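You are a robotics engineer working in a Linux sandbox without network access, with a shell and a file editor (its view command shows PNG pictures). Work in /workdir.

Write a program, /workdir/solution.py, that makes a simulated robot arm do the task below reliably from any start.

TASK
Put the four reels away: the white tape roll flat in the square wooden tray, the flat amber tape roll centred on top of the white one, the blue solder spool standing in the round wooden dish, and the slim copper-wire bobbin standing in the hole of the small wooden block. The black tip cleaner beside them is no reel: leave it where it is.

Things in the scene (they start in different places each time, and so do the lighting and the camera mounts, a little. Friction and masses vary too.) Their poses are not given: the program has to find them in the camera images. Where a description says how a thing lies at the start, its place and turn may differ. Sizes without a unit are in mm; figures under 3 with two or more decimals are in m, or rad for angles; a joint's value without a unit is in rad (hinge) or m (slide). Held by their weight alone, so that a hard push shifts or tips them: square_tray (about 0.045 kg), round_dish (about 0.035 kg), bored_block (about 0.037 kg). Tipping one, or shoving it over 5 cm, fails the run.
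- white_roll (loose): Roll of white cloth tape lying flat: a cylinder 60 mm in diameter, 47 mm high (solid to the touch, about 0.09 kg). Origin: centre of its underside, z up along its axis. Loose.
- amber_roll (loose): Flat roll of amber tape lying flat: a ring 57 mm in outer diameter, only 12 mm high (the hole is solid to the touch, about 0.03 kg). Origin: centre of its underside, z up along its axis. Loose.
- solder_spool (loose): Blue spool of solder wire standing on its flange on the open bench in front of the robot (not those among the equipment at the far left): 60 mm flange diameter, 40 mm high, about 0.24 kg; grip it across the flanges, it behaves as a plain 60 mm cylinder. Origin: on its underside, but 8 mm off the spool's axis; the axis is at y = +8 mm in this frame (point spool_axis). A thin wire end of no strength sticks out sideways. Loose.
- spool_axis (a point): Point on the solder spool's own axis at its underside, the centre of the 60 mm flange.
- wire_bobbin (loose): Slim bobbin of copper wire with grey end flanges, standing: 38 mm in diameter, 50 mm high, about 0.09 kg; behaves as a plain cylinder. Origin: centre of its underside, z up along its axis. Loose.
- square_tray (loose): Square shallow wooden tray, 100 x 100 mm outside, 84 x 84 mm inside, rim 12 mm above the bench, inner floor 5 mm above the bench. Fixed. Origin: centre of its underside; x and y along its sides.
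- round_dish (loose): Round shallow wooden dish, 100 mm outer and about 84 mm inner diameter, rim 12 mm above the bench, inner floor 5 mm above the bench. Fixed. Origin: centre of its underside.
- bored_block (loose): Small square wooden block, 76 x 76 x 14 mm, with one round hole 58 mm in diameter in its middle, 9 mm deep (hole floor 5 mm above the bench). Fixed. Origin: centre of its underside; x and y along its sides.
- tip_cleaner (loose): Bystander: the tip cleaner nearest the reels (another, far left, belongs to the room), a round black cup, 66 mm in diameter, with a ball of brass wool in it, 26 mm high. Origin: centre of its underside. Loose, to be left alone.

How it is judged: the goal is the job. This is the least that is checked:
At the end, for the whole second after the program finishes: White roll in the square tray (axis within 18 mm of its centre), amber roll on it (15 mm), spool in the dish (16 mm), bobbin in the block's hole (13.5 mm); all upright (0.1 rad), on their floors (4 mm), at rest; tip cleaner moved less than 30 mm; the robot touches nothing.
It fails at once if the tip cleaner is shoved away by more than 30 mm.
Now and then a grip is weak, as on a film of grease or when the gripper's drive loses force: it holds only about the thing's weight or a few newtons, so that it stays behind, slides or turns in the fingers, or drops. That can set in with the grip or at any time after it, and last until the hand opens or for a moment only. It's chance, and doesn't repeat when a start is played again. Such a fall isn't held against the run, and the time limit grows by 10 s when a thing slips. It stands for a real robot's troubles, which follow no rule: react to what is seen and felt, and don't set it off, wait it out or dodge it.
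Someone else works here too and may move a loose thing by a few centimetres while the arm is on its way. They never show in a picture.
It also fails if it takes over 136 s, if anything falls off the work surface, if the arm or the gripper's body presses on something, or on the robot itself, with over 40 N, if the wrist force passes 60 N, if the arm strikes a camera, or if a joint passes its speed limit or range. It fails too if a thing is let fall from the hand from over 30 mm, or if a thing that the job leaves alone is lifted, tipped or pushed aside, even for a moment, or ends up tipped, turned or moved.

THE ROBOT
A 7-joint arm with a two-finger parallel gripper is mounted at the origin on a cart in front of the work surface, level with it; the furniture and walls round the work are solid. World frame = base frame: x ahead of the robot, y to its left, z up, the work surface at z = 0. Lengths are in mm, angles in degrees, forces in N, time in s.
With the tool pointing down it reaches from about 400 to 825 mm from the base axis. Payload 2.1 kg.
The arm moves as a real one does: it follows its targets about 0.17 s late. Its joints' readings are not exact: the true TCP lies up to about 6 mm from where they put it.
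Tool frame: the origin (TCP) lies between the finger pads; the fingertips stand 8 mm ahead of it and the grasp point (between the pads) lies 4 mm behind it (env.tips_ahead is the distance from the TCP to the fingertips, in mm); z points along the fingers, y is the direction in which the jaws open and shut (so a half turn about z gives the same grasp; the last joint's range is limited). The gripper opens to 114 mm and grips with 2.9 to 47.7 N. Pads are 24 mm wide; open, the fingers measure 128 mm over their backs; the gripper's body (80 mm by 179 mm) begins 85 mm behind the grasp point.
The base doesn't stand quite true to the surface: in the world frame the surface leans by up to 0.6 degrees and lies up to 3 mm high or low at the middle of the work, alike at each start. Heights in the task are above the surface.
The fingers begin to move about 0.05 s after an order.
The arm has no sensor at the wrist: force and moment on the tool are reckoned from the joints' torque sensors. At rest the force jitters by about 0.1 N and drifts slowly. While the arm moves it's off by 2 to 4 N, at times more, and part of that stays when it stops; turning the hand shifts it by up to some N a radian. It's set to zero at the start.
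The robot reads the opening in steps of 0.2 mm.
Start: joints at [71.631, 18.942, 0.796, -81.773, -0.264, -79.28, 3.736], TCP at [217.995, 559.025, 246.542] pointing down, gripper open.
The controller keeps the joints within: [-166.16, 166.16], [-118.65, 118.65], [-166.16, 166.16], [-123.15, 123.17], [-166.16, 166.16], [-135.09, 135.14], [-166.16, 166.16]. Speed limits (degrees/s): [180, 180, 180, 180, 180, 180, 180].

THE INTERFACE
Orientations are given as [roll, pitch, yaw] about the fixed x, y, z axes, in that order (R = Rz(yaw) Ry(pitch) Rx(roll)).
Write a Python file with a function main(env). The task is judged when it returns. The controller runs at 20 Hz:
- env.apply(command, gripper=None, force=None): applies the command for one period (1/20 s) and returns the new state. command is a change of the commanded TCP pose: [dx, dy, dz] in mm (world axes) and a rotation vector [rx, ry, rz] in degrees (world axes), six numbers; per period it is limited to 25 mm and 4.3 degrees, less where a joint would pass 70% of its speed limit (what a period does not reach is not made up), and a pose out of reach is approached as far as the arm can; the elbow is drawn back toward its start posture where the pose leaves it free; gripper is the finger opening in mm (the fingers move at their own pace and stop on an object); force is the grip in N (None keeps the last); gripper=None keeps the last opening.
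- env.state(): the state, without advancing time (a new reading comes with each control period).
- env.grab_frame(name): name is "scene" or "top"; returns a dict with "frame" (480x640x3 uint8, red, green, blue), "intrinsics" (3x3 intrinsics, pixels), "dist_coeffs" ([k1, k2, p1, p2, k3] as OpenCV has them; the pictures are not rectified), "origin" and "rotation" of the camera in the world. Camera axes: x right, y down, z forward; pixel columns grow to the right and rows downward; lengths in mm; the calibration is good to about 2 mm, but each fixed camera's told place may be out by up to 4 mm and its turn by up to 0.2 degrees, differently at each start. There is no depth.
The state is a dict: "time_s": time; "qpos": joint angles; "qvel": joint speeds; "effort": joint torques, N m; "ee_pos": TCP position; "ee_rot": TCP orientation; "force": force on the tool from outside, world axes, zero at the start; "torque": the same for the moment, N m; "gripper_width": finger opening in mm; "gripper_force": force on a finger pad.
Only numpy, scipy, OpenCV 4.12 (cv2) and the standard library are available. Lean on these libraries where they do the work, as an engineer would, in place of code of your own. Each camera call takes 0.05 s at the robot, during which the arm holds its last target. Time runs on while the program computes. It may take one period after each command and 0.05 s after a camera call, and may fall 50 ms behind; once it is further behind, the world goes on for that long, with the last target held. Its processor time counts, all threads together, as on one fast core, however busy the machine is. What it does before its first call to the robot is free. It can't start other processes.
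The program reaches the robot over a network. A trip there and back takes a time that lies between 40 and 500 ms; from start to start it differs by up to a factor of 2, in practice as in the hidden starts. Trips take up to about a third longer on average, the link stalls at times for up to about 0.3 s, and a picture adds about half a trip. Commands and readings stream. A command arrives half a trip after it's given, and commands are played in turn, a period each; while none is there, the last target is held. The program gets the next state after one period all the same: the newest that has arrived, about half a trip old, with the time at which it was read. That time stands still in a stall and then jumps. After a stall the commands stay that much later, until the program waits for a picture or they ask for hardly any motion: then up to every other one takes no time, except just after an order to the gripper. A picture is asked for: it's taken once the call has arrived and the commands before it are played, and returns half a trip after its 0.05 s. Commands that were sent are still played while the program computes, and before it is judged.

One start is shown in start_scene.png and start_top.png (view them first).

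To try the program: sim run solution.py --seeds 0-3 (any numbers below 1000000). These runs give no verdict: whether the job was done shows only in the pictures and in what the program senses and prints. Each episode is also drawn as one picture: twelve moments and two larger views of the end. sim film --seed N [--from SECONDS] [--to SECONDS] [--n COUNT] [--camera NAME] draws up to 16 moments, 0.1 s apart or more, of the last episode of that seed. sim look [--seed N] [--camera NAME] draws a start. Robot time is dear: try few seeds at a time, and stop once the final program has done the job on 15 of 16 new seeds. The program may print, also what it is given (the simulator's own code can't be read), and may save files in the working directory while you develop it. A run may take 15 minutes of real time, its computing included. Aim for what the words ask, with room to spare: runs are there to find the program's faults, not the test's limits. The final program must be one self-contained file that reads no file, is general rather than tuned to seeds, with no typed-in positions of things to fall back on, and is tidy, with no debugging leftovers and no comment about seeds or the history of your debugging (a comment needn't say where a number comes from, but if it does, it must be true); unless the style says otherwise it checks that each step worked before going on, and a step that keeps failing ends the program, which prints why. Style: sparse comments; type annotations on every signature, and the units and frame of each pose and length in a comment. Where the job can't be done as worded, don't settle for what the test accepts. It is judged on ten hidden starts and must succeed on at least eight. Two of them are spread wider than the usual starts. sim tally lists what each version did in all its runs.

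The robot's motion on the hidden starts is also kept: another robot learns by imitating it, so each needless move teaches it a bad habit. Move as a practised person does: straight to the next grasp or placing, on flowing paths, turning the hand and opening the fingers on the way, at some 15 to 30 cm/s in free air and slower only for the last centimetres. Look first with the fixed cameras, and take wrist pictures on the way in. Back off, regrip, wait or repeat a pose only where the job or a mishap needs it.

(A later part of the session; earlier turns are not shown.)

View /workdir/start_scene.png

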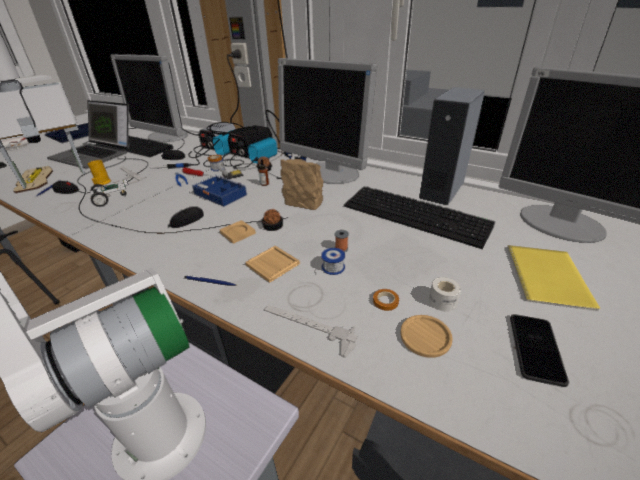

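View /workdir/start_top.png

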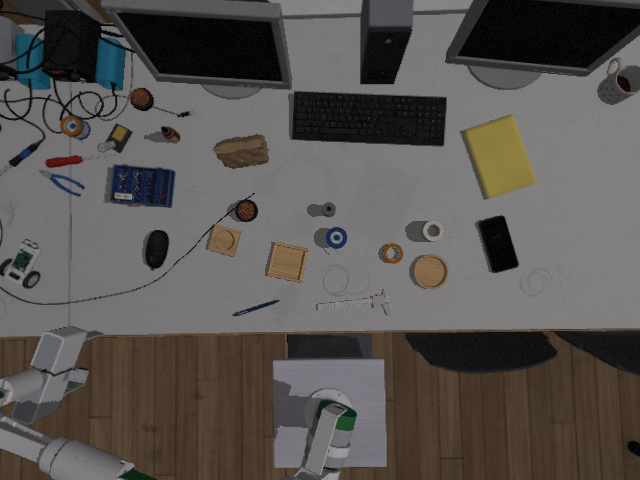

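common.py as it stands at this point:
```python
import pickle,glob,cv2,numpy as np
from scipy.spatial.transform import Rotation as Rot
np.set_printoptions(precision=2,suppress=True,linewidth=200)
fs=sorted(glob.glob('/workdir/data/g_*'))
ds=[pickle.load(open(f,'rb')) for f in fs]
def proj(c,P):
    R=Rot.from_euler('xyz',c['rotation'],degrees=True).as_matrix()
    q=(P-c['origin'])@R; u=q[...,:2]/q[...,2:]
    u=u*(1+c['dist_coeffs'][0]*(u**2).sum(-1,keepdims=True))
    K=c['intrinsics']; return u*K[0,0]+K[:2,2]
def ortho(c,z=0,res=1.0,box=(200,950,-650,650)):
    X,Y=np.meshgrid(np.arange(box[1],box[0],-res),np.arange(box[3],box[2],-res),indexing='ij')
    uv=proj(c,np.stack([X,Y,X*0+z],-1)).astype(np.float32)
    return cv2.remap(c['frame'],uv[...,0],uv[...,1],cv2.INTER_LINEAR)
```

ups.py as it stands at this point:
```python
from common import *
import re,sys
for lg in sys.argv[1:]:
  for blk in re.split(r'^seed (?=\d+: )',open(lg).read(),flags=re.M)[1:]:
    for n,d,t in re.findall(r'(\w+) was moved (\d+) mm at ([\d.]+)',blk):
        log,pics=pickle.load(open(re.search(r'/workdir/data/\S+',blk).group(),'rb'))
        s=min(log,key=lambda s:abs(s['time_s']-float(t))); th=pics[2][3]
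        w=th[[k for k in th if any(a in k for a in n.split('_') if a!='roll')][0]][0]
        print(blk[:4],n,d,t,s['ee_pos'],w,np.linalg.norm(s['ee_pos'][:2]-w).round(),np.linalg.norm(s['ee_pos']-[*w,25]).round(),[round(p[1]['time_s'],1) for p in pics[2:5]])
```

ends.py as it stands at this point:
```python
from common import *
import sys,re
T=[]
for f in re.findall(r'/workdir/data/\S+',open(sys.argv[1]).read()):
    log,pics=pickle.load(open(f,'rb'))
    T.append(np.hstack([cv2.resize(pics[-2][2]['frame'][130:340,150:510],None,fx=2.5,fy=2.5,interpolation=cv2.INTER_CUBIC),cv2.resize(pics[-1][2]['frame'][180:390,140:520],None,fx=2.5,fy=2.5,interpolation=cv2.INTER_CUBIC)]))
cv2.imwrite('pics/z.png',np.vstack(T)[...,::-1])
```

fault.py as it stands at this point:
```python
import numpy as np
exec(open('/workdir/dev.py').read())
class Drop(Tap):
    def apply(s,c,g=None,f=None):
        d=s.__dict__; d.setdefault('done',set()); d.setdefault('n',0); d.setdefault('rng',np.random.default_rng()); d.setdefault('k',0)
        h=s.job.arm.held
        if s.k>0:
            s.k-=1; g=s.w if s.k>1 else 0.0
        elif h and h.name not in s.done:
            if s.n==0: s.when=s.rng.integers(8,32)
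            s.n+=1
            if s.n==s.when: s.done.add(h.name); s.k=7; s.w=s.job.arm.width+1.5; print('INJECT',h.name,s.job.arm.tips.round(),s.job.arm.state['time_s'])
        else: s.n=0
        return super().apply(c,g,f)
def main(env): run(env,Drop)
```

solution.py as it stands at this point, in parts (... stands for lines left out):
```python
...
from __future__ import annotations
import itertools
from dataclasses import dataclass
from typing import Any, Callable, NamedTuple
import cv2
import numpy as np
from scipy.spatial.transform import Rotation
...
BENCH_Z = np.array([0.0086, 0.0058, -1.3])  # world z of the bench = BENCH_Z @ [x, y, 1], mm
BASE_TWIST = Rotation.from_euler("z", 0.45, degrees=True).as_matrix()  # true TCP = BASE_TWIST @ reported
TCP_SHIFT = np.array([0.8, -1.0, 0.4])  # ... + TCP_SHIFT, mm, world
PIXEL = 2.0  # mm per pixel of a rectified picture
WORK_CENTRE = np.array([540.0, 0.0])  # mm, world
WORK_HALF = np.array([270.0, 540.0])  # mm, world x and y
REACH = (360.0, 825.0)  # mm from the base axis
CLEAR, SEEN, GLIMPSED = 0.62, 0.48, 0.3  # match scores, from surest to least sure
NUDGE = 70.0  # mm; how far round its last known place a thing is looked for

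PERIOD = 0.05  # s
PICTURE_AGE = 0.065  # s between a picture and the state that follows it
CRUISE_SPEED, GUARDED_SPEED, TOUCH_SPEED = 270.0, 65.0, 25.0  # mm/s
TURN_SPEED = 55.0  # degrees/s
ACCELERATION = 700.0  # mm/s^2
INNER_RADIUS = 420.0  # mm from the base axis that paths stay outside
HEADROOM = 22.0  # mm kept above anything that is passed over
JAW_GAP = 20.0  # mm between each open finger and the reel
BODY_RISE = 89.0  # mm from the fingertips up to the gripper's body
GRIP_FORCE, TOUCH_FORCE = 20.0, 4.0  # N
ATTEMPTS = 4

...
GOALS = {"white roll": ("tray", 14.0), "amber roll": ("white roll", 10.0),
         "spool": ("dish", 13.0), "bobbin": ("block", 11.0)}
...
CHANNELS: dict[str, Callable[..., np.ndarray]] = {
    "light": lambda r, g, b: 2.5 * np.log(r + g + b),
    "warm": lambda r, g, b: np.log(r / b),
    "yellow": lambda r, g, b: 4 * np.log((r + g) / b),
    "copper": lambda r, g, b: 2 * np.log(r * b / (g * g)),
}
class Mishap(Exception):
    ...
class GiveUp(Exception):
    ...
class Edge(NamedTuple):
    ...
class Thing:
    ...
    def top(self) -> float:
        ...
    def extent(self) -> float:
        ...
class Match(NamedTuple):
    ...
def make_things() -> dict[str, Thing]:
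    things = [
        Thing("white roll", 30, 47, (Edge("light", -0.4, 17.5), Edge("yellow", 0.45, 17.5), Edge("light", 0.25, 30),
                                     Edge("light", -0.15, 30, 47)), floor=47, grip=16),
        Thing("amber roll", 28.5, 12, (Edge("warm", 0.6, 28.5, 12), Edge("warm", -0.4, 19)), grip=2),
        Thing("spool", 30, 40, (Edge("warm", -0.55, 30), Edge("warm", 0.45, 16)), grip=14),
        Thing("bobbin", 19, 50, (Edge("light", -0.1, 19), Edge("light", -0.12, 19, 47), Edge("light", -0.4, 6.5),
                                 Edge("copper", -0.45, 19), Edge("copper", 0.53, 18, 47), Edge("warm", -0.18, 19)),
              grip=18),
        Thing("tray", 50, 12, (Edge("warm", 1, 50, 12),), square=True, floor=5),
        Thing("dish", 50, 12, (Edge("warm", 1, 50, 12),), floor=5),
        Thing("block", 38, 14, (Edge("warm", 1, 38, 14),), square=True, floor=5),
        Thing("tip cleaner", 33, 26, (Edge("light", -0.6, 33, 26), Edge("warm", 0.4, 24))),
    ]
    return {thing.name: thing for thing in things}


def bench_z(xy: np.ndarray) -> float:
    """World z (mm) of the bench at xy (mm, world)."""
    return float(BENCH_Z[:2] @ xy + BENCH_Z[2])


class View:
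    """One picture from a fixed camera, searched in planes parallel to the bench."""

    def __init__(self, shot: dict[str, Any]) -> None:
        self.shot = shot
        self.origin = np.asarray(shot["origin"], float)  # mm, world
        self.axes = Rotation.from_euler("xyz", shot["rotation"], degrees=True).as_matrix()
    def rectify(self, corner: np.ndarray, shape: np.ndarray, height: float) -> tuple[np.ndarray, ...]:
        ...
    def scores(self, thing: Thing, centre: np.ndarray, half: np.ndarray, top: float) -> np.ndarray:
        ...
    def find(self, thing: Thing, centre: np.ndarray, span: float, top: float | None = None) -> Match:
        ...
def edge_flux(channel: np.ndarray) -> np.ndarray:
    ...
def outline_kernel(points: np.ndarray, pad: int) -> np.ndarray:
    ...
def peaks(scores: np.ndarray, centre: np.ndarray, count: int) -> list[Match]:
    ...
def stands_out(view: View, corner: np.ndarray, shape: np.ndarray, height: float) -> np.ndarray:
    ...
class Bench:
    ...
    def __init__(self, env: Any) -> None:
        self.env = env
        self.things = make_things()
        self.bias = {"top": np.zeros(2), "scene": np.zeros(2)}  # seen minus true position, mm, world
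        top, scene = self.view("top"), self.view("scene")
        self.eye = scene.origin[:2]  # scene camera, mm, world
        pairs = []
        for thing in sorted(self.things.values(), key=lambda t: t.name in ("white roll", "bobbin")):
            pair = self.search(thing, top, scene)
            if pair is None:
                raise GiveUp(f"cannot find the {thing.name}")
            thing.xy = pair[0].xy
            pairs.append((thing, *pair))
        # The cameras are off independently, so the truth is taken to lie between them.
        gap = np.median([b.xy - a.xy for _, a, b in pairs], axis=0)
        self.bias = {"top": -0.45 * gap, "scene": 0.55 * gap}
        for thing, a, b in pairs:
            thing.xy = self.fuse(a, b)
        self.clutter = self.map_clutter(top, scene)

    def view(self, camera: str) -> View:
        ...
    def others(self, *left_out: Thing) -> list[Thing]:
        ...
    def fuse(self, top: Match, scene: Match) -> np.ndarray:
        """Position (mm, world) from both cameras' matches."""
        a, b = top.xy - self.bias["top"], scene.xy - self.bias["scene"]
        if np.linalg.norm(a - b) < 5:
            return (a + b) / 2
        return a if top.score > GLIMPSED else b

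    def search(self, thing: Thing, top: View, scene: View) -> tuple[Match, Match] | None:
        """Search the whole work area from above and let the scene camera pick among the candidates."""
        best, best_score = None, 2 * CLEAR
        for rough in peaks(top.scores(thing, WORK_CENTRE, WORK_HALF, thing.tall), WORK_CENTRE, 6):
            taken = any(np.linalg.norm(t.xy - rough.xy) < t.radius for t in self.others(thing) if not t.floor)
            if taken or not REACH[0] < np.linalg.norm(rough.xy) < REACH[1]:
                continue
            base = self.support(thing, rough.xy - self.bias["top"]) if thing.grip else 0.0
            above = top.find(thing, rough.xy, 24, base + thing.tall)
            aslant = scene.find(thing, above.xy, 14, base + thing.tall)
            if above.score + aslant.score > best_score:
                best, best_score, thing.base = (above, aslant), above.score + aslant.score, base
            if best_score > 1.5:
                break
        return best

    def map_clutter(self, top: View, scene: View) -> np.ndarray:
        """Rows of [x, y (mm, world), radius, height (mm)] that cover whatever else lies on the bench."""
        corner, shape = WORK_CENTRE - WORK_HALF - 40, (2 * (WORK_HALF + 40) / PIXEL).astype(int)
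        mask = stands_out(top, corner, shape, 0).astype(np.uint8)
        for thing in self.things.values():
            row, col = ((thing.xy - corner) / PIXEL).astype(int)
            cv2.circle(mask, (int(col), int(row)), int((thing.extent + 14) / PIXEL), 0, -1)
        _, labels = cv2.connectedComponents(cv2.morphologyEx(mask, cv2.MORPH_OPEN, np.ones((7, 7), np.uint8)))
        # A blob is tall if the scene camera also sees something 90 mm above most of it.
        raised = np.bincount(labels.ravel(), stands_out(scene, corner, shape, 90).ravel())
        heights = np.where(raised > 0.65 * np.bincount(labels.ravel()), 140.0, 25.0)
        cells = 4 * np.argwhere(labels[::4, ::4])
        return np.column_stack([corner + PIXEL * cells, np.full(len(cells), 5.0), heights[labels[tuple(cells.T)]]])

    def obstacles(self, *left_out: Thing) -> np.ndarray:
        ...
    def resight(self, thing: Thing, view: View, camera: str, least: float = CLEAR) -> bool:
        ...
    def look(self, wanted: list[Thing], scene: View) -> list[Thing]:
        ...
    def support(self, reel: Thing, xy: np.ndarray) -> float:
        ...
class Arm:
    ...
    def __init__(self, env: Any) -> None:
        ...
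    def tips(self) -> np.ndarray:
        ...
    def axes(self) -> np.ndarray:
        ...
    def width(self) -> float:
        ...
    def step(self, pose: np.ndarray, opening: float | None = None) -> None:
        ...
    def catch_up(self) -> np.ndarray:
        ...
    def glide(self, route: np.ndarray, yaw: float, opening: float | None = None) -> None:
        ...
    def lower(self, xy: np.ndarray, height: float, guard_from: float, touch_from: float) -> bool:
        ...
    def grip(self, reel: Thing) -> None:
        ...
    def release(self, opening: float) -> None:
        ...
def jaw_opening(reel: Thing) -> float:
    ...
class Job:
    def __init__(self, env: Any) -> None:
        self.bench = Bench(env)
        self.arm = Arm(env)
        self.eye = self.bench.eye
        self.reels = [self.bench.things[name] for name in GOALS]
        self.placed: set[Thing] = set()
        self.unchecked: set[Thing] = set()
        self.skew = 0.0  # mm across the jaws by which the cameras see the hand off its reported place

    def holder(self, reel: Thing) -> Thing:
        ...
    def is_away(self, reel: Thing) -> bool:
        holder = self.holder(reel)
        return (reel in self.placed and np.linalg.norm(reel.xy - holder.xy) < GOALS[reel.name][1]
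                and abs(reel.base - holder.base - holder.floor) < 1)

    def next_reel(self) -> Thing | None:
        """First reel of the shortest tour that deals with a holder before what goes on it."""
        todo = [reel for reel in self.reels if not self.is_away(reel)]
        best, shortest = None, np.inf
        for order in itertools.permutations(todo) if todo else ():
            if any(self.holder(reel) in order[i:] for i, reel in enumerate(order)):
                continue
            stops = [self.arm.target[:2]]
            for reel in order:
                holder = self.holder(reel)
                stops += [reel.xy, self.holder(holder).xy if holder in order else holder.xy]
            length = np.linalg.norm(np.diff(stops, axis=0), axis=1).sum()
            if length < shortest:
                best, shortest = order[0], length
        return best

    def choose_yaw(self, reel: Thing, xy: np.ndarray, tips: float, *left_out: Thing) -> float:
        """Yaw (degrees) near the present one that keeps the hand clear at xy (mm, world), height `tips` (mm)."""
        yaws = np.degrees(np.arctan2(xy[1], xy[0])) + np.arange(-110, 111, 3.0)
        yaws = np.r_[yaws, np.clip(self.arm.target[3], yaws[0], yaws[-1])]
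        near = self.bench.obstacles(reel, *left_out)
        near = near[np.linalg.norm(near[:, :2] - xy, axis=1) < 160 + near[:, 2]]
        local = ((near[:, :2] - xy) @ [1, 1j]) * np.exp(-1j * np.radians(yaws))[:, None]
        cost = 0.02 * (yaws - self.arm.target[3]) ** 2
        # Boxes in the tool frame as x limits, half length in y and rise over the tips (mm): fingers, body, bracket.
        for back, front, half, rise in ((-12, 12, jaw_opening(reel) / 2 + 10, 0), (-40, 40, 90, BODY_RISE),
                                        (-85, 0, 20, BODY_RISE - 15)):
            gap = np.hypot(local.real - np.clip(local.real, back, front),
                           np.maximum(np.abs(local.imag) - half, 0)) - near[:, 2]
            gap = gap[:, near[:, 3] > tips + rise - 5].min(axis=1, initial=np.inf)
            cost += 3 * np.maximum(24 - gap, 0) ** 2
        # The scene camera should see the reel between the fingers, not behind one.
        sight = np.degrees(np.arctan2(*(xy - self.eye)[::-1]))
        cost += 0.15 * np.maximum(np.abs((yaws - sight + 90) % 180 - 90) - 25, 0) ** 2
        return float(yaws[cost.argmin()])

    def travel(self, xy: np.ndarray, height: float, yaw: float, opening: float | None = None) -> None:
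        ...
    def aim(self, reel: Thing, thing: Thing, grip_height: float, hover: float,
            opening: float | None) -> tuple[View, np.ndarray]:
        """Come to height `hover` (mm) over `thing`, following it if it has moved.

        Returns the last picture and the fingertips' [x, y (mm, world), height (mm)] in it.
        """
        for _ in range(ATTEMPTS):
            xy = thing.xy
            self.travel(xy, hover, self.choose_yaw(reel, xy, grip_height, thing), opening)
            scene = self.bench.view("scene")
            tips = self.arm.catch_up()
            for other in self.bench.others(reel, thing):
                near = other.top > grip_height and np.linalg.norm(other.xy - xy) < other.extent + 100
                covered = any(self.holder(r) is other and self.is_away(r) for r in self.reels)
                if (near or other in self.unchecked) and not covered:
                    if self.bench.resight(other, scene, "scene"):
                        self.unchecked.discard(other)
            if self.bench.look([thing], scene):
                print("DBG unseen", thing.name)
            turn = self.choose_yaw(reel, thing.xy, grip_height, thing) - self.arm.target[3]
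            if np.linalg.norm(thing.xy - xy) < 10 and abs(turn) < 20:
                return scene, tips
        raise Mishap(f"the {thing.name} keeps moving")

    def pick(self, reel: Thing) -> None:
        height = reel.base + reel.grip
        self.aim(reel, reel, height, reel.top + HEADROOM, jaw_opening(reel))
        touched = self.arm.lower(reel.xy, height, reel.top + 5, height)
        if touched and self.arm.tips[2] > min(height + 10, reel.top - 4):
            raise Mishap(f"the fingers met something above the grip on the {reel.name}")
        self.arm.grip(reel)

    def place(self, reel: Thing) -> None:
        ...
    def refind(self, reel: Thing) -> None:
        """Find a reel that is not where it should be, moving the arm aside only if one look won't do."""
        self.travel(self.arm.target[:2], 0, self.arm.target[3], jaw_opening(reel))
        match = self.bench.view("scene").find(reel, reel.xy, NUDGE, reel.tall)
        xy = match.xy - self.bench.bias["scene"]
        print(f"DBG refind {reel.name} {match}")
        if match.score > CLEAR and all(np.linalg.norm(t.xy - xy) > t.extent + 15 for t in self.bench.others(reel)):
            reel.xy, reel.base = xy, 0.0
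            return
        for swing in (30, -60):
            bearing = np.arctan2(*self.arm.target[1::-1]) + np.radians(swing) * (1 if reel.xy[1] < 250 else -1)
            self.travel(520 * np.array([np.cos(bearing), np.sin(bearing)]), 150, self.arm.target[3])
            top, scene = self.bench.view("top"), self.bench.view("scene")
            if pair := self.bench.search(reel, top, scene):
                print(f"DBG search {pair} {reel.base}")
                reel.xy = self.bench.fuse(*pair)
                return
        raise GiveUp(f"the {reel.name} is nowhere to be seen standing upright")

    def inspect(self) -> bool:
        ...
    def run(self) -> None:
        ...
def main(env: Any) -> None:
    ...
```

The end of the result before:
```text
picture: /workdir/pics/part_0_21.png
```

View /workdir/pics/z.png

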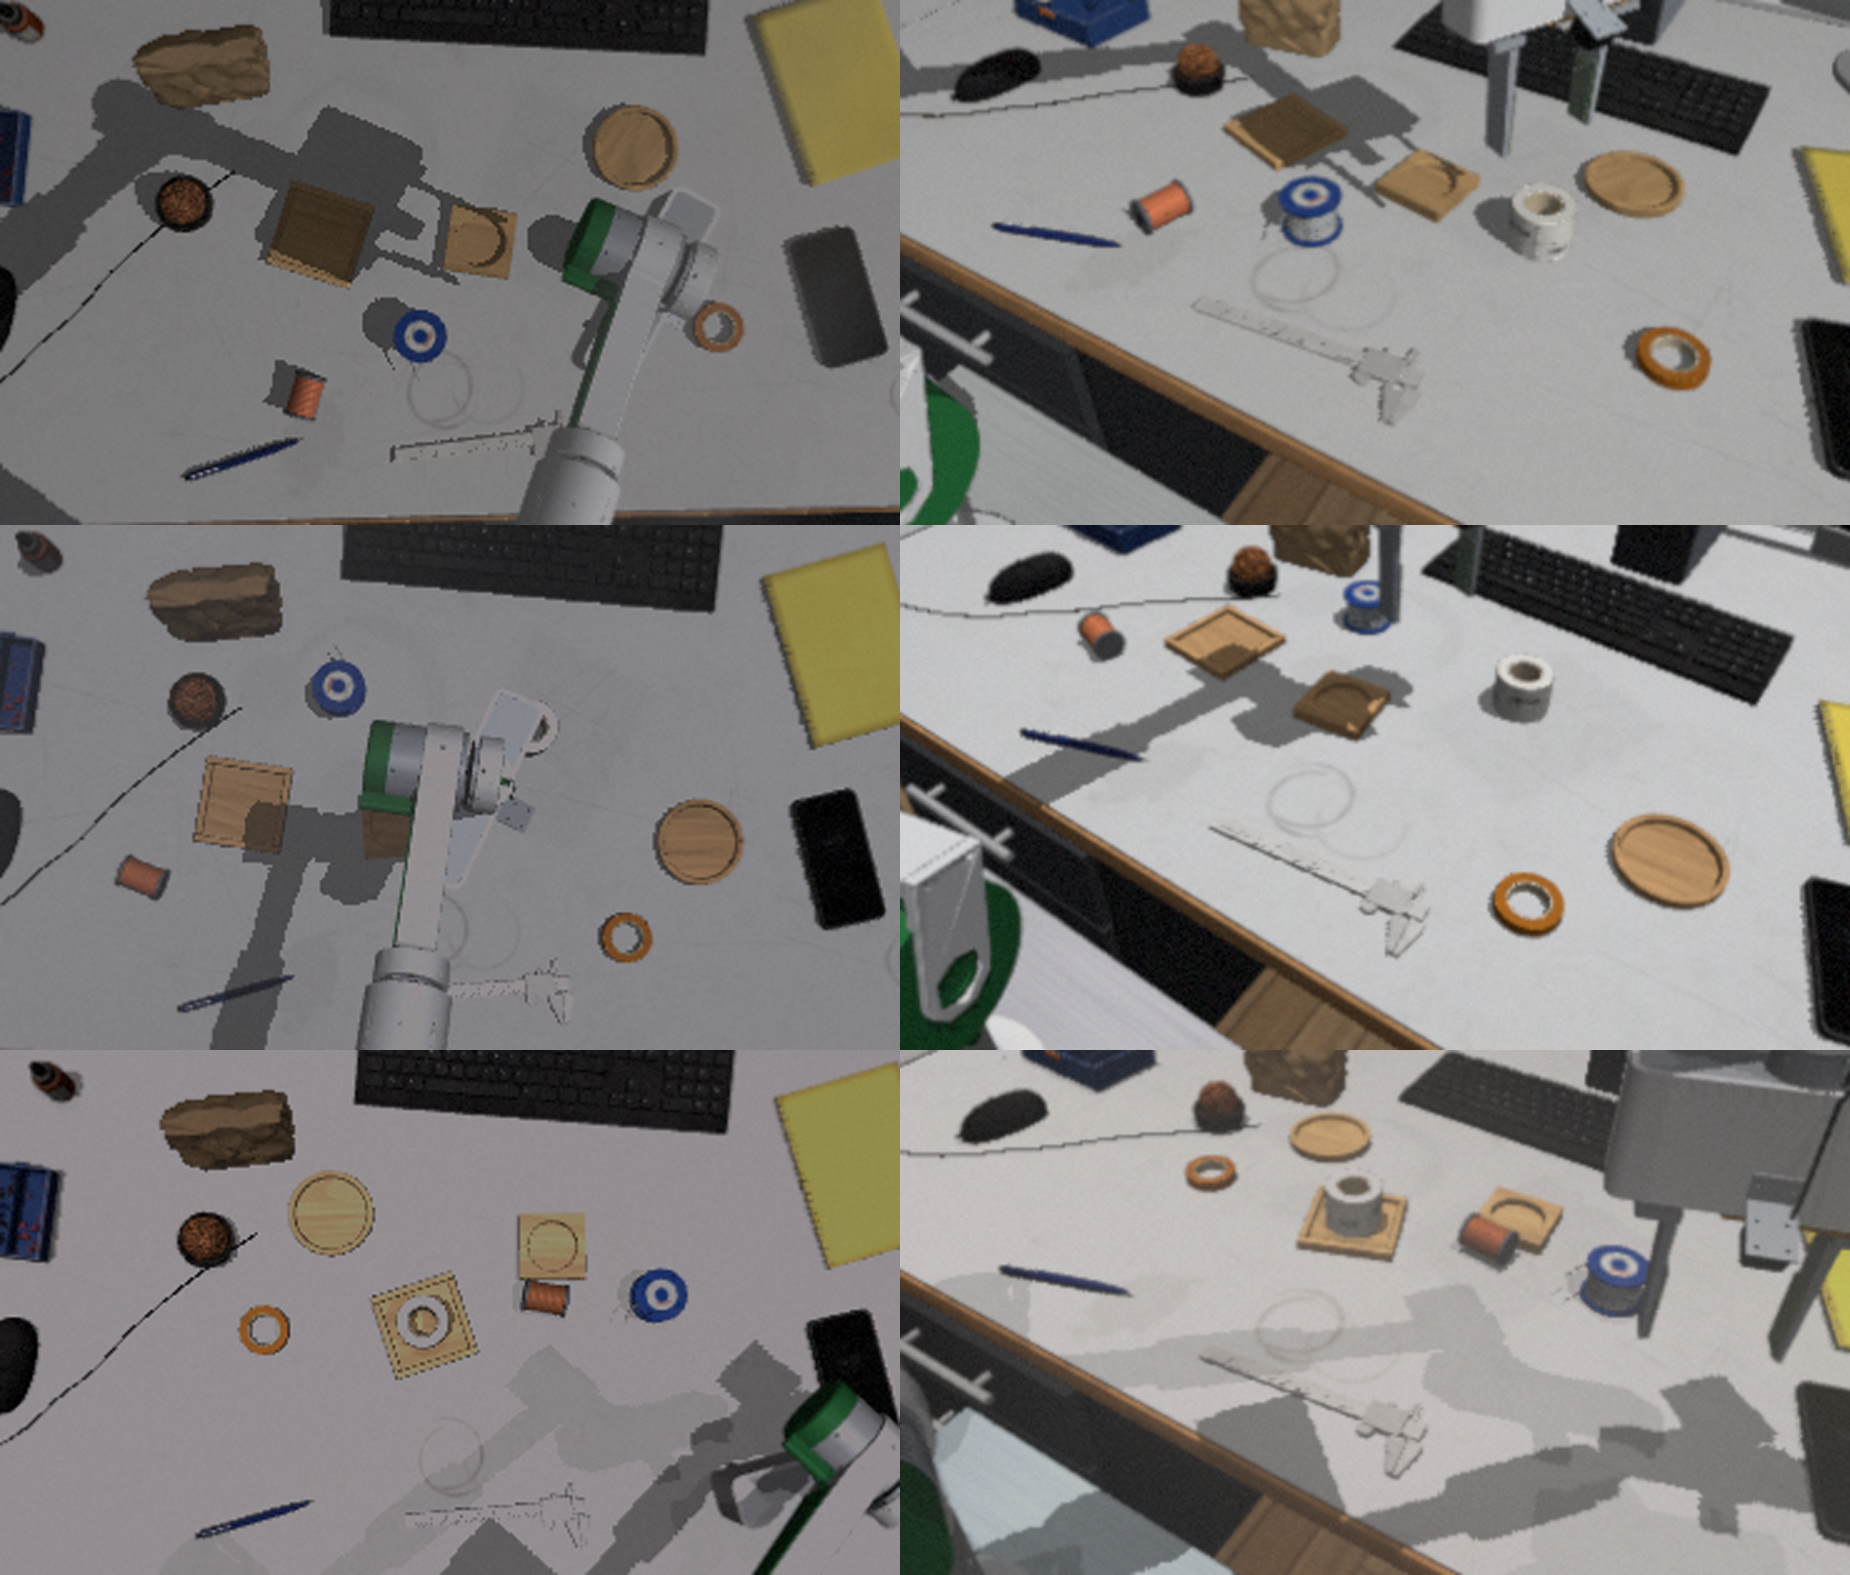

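```bash
cd /workdir; cat > weak.py <<'E'
from common import *
import sys,re
for lg in sys.argv[1:]:
  for blk in re.split(r'^seed (?=\d+: )',open(lg).read(),flags=re.M)[1:]:
    log,_=pickle.load(open(re.search(r'/workdir/data/\S+',blk).group(),'rb'));g=None;ev={}
    for s in log:
        if s['g'] is not None: g=s['g']
        if g==0 and s['g'] is None and 1<s['gripper_force']<18: ev.setdefault(round(s['gripper_width']),[]).append((s['time_s'],s['gripper_force']))
    if ev: print(blk[:3],{k:(round(v[0][0],1),round(v[-1][0],1),round(min(x[1] for x in v),1)) for k,v in ev.items()})
E
python3 weak.py run1.log run2.log
sed -i "s/d.setdefault('done',set())/d.setdefault('done',{'bobbin'})/" fault.py; sim run fault.py --seeds 20-23 > f2.log; grep -v "DBG scene\|DBG top\|DBG grip\|inhand" f2.log; python3 ends.py f2.log
```

View /workdir/pics/z.png

```text
2:  {59: (20.9, 21.4, 6.7), 58: (21.4, 21.4, 6.6)}
3:  {59: (6.8, 6.8, 17.8)}
5:  {59: (11.4, 11.8, 11.7), 58: (11.8, 11.8, 11.5)}
11: {59: (5.0, 5.2, 9.2), 58: (5.3, 7.2, 9.2), 38: (11.3, 14.0, 16.6)}
14: {56: (13.8, 13.8, 4.4)}
15: {56: (28.6, 29.9, 4.4)}
seed 20: ran (31.33 s, 0.18 s of it while the program computed)
  peaks (forces smoothed over 0.04 s; joint_speed as a share of its limit): {'wrist_N': 11.27, 'joint_speed': 0.38}; upsets: ['white_roll was moved 26 mm at 5.6 s']
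  printed:
    DBG place bobbin touched True at -0.4 xy err [ 0.1 -0.1] t 7.2917
    INJECT white roll [ 521. -197.   83.] 11.8917
    At 12.4 s the white roll slipped from the fingers.
    DBG refind white roll Match(score=0.9061002731323242, xy=array([ 540.02281524, -148.06035355]))
    DBG place white roll touched True at -0.6 xy err [0.3 0.3] t 19.475
    INJECT spool [462. -40.  93.] 23.6
    At 24.1 s the spool slipped from the fingers.
    DBG refind spool Match(score=0.27087894082069397, xy=array([520.75480265, -95.76607993]))
    Stopped: the spool is nowhere to be seen standing upright.
    /workdir/data/r_1799216314693128894.pkl
seed 21: ran (43.68 s, 0.22 s of it while the program computed)
  peaks (forces smoothed over 0.04 s; joint_speed as a share of its limit): {'wrist_N': 11.07, 'joint_speed': 0.21}
  printed:
    DBG place bobbin touched True at -0.5 xy err [0.2 0.2] t 7.0667
    INJECT white roll [ 612. -126.   21.] 10.8667
    At 11.4 s the white roll slipped from the fingers.
    DBG refind white roll Match(score=1.0211265087127686, xy=array([ 623.50232228, -118.62945051]))
    DBG place white roll touched True at 0.1 xy err [0.  0.1] t 18.2583
    INJECT spool [599. -54.  67.] 22.8083
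    At 23.4 s the spool slipped from the fingers.
    DBG refind spool Match(score=0.9550817012786865, xy=array([ 571.10757349, -124.42816262]))
    DBG place spool touched True at 0.1 xy err [ 0.2 -0.4] t 29.5
    INJECT amber roll [431. -74.  75.] 33.9
    At 34.5 s the amber roll slipped from the fingers.
    DBG refind amber roll Match(score=0.9525483846664429, xy=array([427.97202915,  18.40329235]))
    DBG place amber roll touched True at -0.5 xy err [ 0.5 -0.7] t 40.8
    DBG end white roll [-0.  -0.1]
    DBG end amber roll [ 0.4 -0.9]
    DBG end spool [ 1.  -1.2]
    DBG end bobbin [-4.2 -1.8]
    All four reels are put away.
    /workdir/data/r_1799216328273607454.pkl
seed 22: ran (14.12 s, 0.23 s of it while the program computed)
  peaks (forces smoothed over 0.04 s; joint_speed as a share of its limit): {'wrist_N': 2.67, 'joint_speed': 0.2}
  printed:
    INJECT white roll [551. 342.  67.] 5.325
    At 6.1 s the white roll slipped from the fingers.
    DBG refind white roll Match(score=0.5954158306121826, xy=array([514.54311418, 187.93615662]))
    Stopped: the white roll is nowhere to be seen standing upright.
    /workdir/data/r_1799216292973474790.pkl
seed 23: ran (48.91 s, 0.26 s of it while the program computed)
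  peaks (forces smoothed over 0.04 s; joint_speed as a share of its limit): {'wrist_N': 16.7, 'joint_speed': 0.27}; upsets: ['white_roll was moved 27 mm at 5.1 s']
  printed:
    INJECT spool [347. 376.  38.] 4.4417
    At 5.0 s the spool slipped from the fingers.
    DBG refind spool Match(score=0.91557776927948, xy=array([344.68458987, 333.57338749]))
    At 9.5 s the spool slipped from the fingers.
    DBG refind spool Match(score=0.9103500247001648, xy=array([342.1898868 , 330.88137926]))
    DBG place spool touched True at -0.3 xy err [-0.5  0.4] t 17.3167
    DBG place bobbin touched True at -0.3 xy err [0.2 0. ] t 24.0333
    INJECT white roll [561.  44.  32.] 28.55
    At 29.1 s the white roll slipped from the fingers.
    DBG refind white roll Match(score=0.9788060188293457, xy=array([576.60221556,  64.73505091]))
    DBG place white roll touched True at 0.0 xy err [0.3 0.1] t 35.225
    INJECT amber roll [583.  78.  91.] 40.4083
    At 41.1 s the amber roll slipped from the fingers.
    DBG refind amber roll Match(score=0.48007112741470337, xy=array([633.14845517, 187.80857485]))
    Stopped: the amber roll is nowhere to be seen standing upright.
    /workdir/data/r_1799216349596845481.pkl
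seed 20 drawn, picture: /workdir/pics/film_44_20.png
seed 21 drawn, picture: /workdir/pics/film_44_21.png
seed 22 drawn, picture: /workdir/pics/film_44_22.png
seed 23 drawn, picture: /workdir/pics/film_44_23.png
4 run
```

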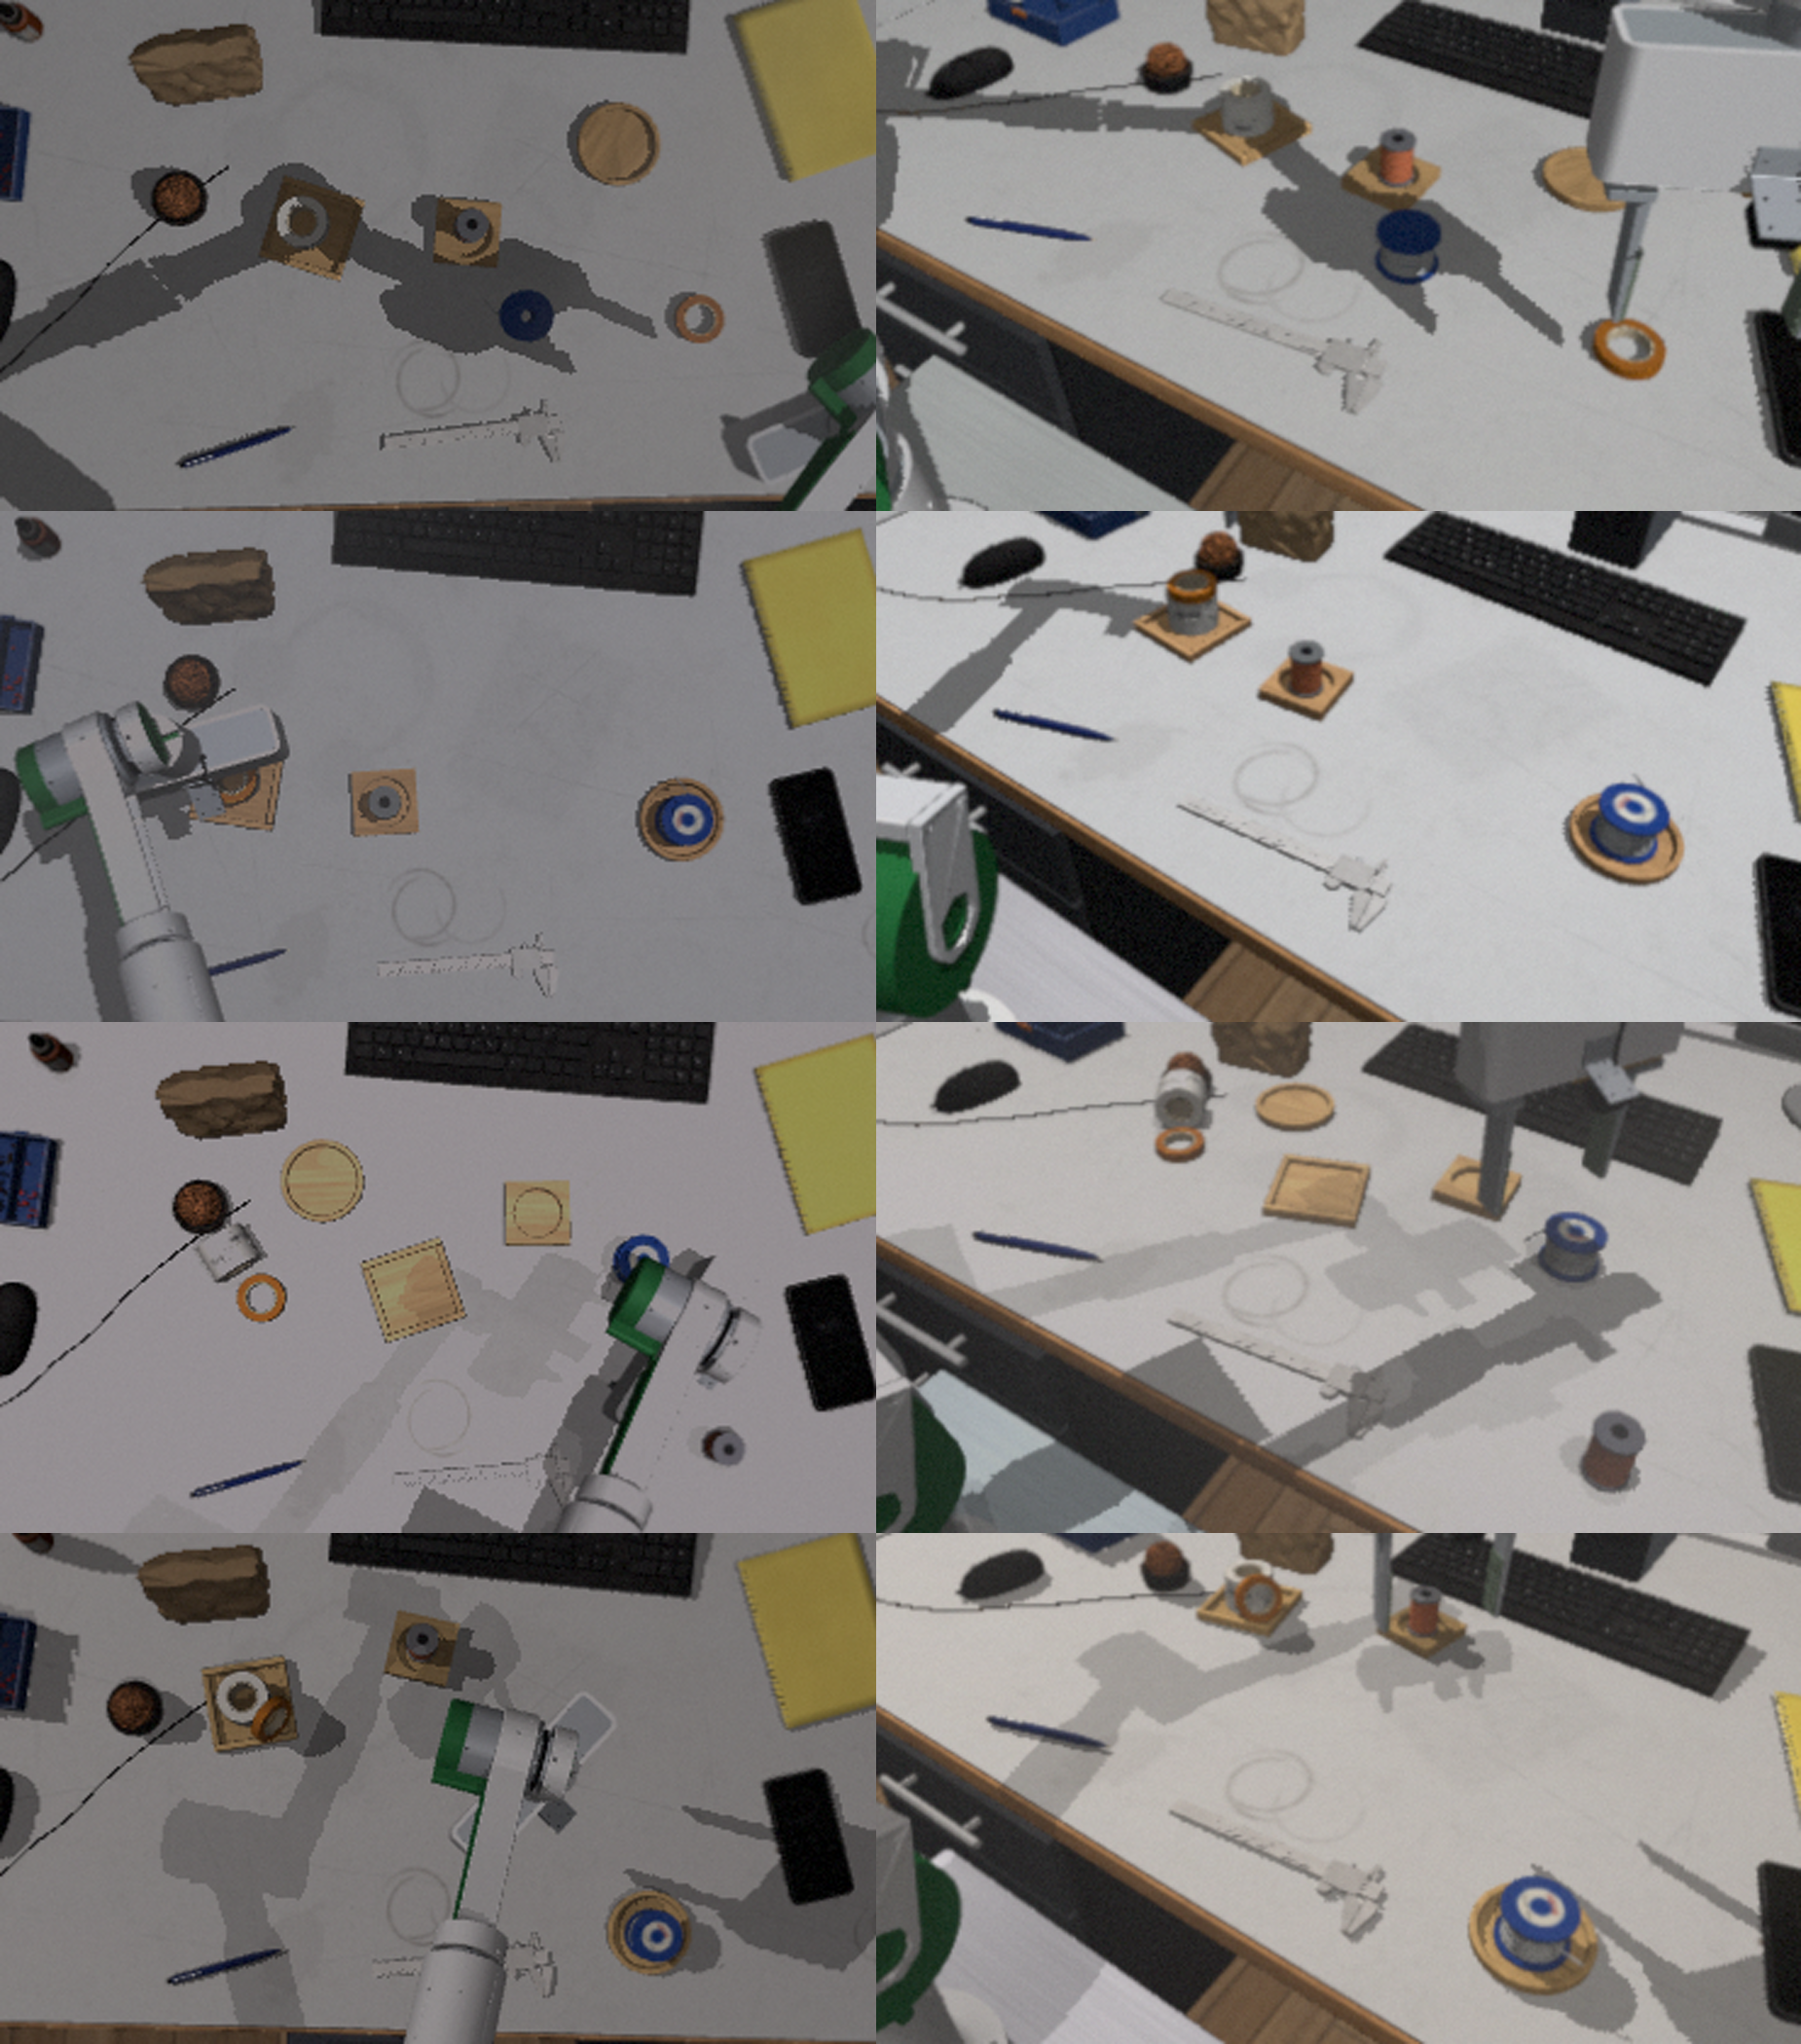

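```bash
cd /workdir; cp solution.py sol_dbg.py; python3 - <<'E'
import re
s=open('solution.py').read()
def rep(a,b):
    global s
    assert s.count(a)==1,a
    s=s.replace(a,b)
rep('''            if self.bench.look([thing], scene):
                print("DBG unseen", thing.name)
''','''            self.bench.look([thing], scene)  # if it is hidden, its last known place and the touch guard must do
''')
s=''.join(l for l in s.splitlines(True) if 'DBG' not in l)
rep('Edge("warm", -0.55, 30), Edge("warm", 0.45, 16)','Edge("warm", -0.7, 30), Edge("warm", 0.35, 16)')
rep('''            pair = self.search(thing, top, scene)
            if pair is None:
                raise GiveUp(f"cannot find the {thing.name}")
            thing.xy = pair[0].xy
            pairs.append((thing, *pair))
''','''            if pair := self.search(thing, top, scene, 2 * SEEN):
                thing.xy = pair[0].xy
                pairs.append((thing, *pair))
            elif thing.grip or thing.floor:  # a bystander that is not recognised is mapped as clutter
                raise GiveUp(f"cannot find the {thing.name}")
''')
rep("scene: View) -> tuple[Match, Match] | None:","scene: View, least: float) -> tuple[Match, Match] | None:")
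rep("None, 2 * CLEAR","None, least")
rep('''        for thing in self.things.values():
            row, col''','''        for thing in self.others():
            row, col''')
i=s.index('        for swing in');j=s.index('        raise GiveUp(f"the {reel.name} is nowhere')
s=s[:i]+'''        bearing = azimuth(reel.xy)
        for aside in [b for b in (bearing + 30, bearing - 30) if abs(b) < 60]:
            spot = 520 * np.array([np.cos(np.radians(aside)), np.sin(np.radians(aside))])
            self.travel(spot, 130, np.clip(self.arm.target[3], aside - WRIST_RANGE, aside + WRIST_RANGE))
            top, scene = self.bench.view("top"), self.bench.view("scene")
            if pair := self.bench.search(reel, top, scene, CLEAR + SEEN):
                reel.xy = self.bench.fuse(*pair)
                return
'''+s[j:]
rep("np.degrees(np.arctan2(xy[1], xy[0])) + np.arange(-110, 111, 3.0)","azimuth(xy) + np.arange(-WRIST_RANGE, WRIST_RANGE, 3.0)")
rep("np.degrees(np.arctan2(*(xy - self.eye)[::-1]))","azimuth(xy - self.bench.eye)")
rep("        self.eye = self.bench.eye\n","")
rep("INNER_RADIUS =","WRIST_RANGE = 110.0  # degrees of yaw either side of the arm's own direction\nINNER_RADIUS =")
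rep('''class View:''','''def azimuth(xy: np.ndarray) -> float:
    """Direction (degrees) of a level vector (mm, world)."""
    return float(np.degrees(np.arctan2(xy[1], xy[0])))


class View:''')
rep('''        touched = self.arm.lower(reel.xy, height''','''        holder = self.holder(reel)
        if holder in self.reels and not self.is_away(holder):
            raise Mishap(f"the {holder.name} turns out not to be in its place")
        touched = self.arm.lower(reel.xy, height''')
open('solution.py','w').write(s)
E
cat > fault2.py <<'E'
import numpy as np
exec(open('/workdir/dev.py').read())
rng=np.random.default_rng(); done=set(); old=m.Job.aim
def kick(d): a=rng.uniform(0,6.28); return d*np.array([np.cos(a),np.sin(a)])
def aim(s,reel,thing,*a):
    first=thing.name not in done; done.add(thing.name)
    if first and not thing.grip: k=kick(35); thing.xy=thing.xy+k; print('stale before look',thing.name,k.round())
    r=old(s,reel,thing,*a)
    if first and thing is reel and reel.name!='amber roll': k=kick(27); thing.xy=thing.xy+k; print('stale after look',thing.name,(s.arm.axes@k).round(),s.arm.state['time_s'])
    return r
m.Job.aim=aim
def main(env): run(env)
E
sim run fault2.py --seeds 24-26 > f3.log; cat f3.log; python3 ends.py f3.log
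```

View /workdir/pics/z.png

```text
seed 24: ran (39.6 s, 0.22 s of it while the program computed)
  peaks (forces smoothed over 0.04 s; joint_speed as a share of its limit): {'wrist_N': 15.65, 'joint_speed': 0.32}; upsets: ['white_roll was moved 35 mm at 3.0 s']
  printed:
    stale after look spool [ -5. -27.] 3.3833
    stale before look dish [35.  1.]
    stale after look white roll [-4. 27.] 11.7167
    At 12.3 s the fingers met something above the grip on the white roll.
    stale before look tray [31. 17.]
    stale after look bobbin [ 24. -12.] 26.4583
    At 28.1 s no firm grip on the bobbin.
    stale before look block [-31. -17.]
    All four reels are put away.
    /workdir/data/r_1799216458256203879.pkl
seed 25: ran (41.13 s, 0.23 s of it while the program computed)
  peaks (forces smoothed over 0.04 s; joint_speed as a share of its limit): {'wrist_N': 14.37, 'joint_speed': 0.22}
  printed:
    stale after look bobbin [26. -8.] 4.1667
    At 5.8 s no firm grip on the bobbin.
    stale before look block [23. 26.]
    stale after look white roll [  9. -25.] 14.7333
    stale before look tray [ 31. -16.]
    stale after look spool [25. 11.] 29.2917
    At 30.8 s no firm grip on the spool.
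    stale before look dish [-29.  19.]
    All four reels are put away.
    /workdir/data/r_1799216457836770549.pkl
seed 26: ran (40.13 s, 0.18 s of it while the program computed)
  peaks (forces smoothed over 0.04 s; joint_speed as a share of its limit): {'wrist_N': 25.88, 'joint_speed': 0.23}
  printed:
    stale after look white roll [-8. 26.] 3.1083
    At 3.7 s the fingers met something above the grip on the white roll.
    stale before look tray [-23.  26.]
    stale after look spool [ 6. 26.] 12.5417
    At 13.1 s the fingers met something above the grip on the spool.
    stale before look dish [-34. -10.]
    stale after look bobbin [-25.  10.] 22.1417
    At 23.8 s no firm grip on the bobbin.
    stale before look block [-6. 34.]
    All four reels are put away.
    /workdir/data/r_1799216463047016915.pkl
seed 24 drawn, picture: /workdir/pics/film_47_24.png
seed 25 drawn, picture: /workdir/pics/film_47_25.png
seed 26 drawn, picture: /workdir/pics/film_47_26.png
3 run
```

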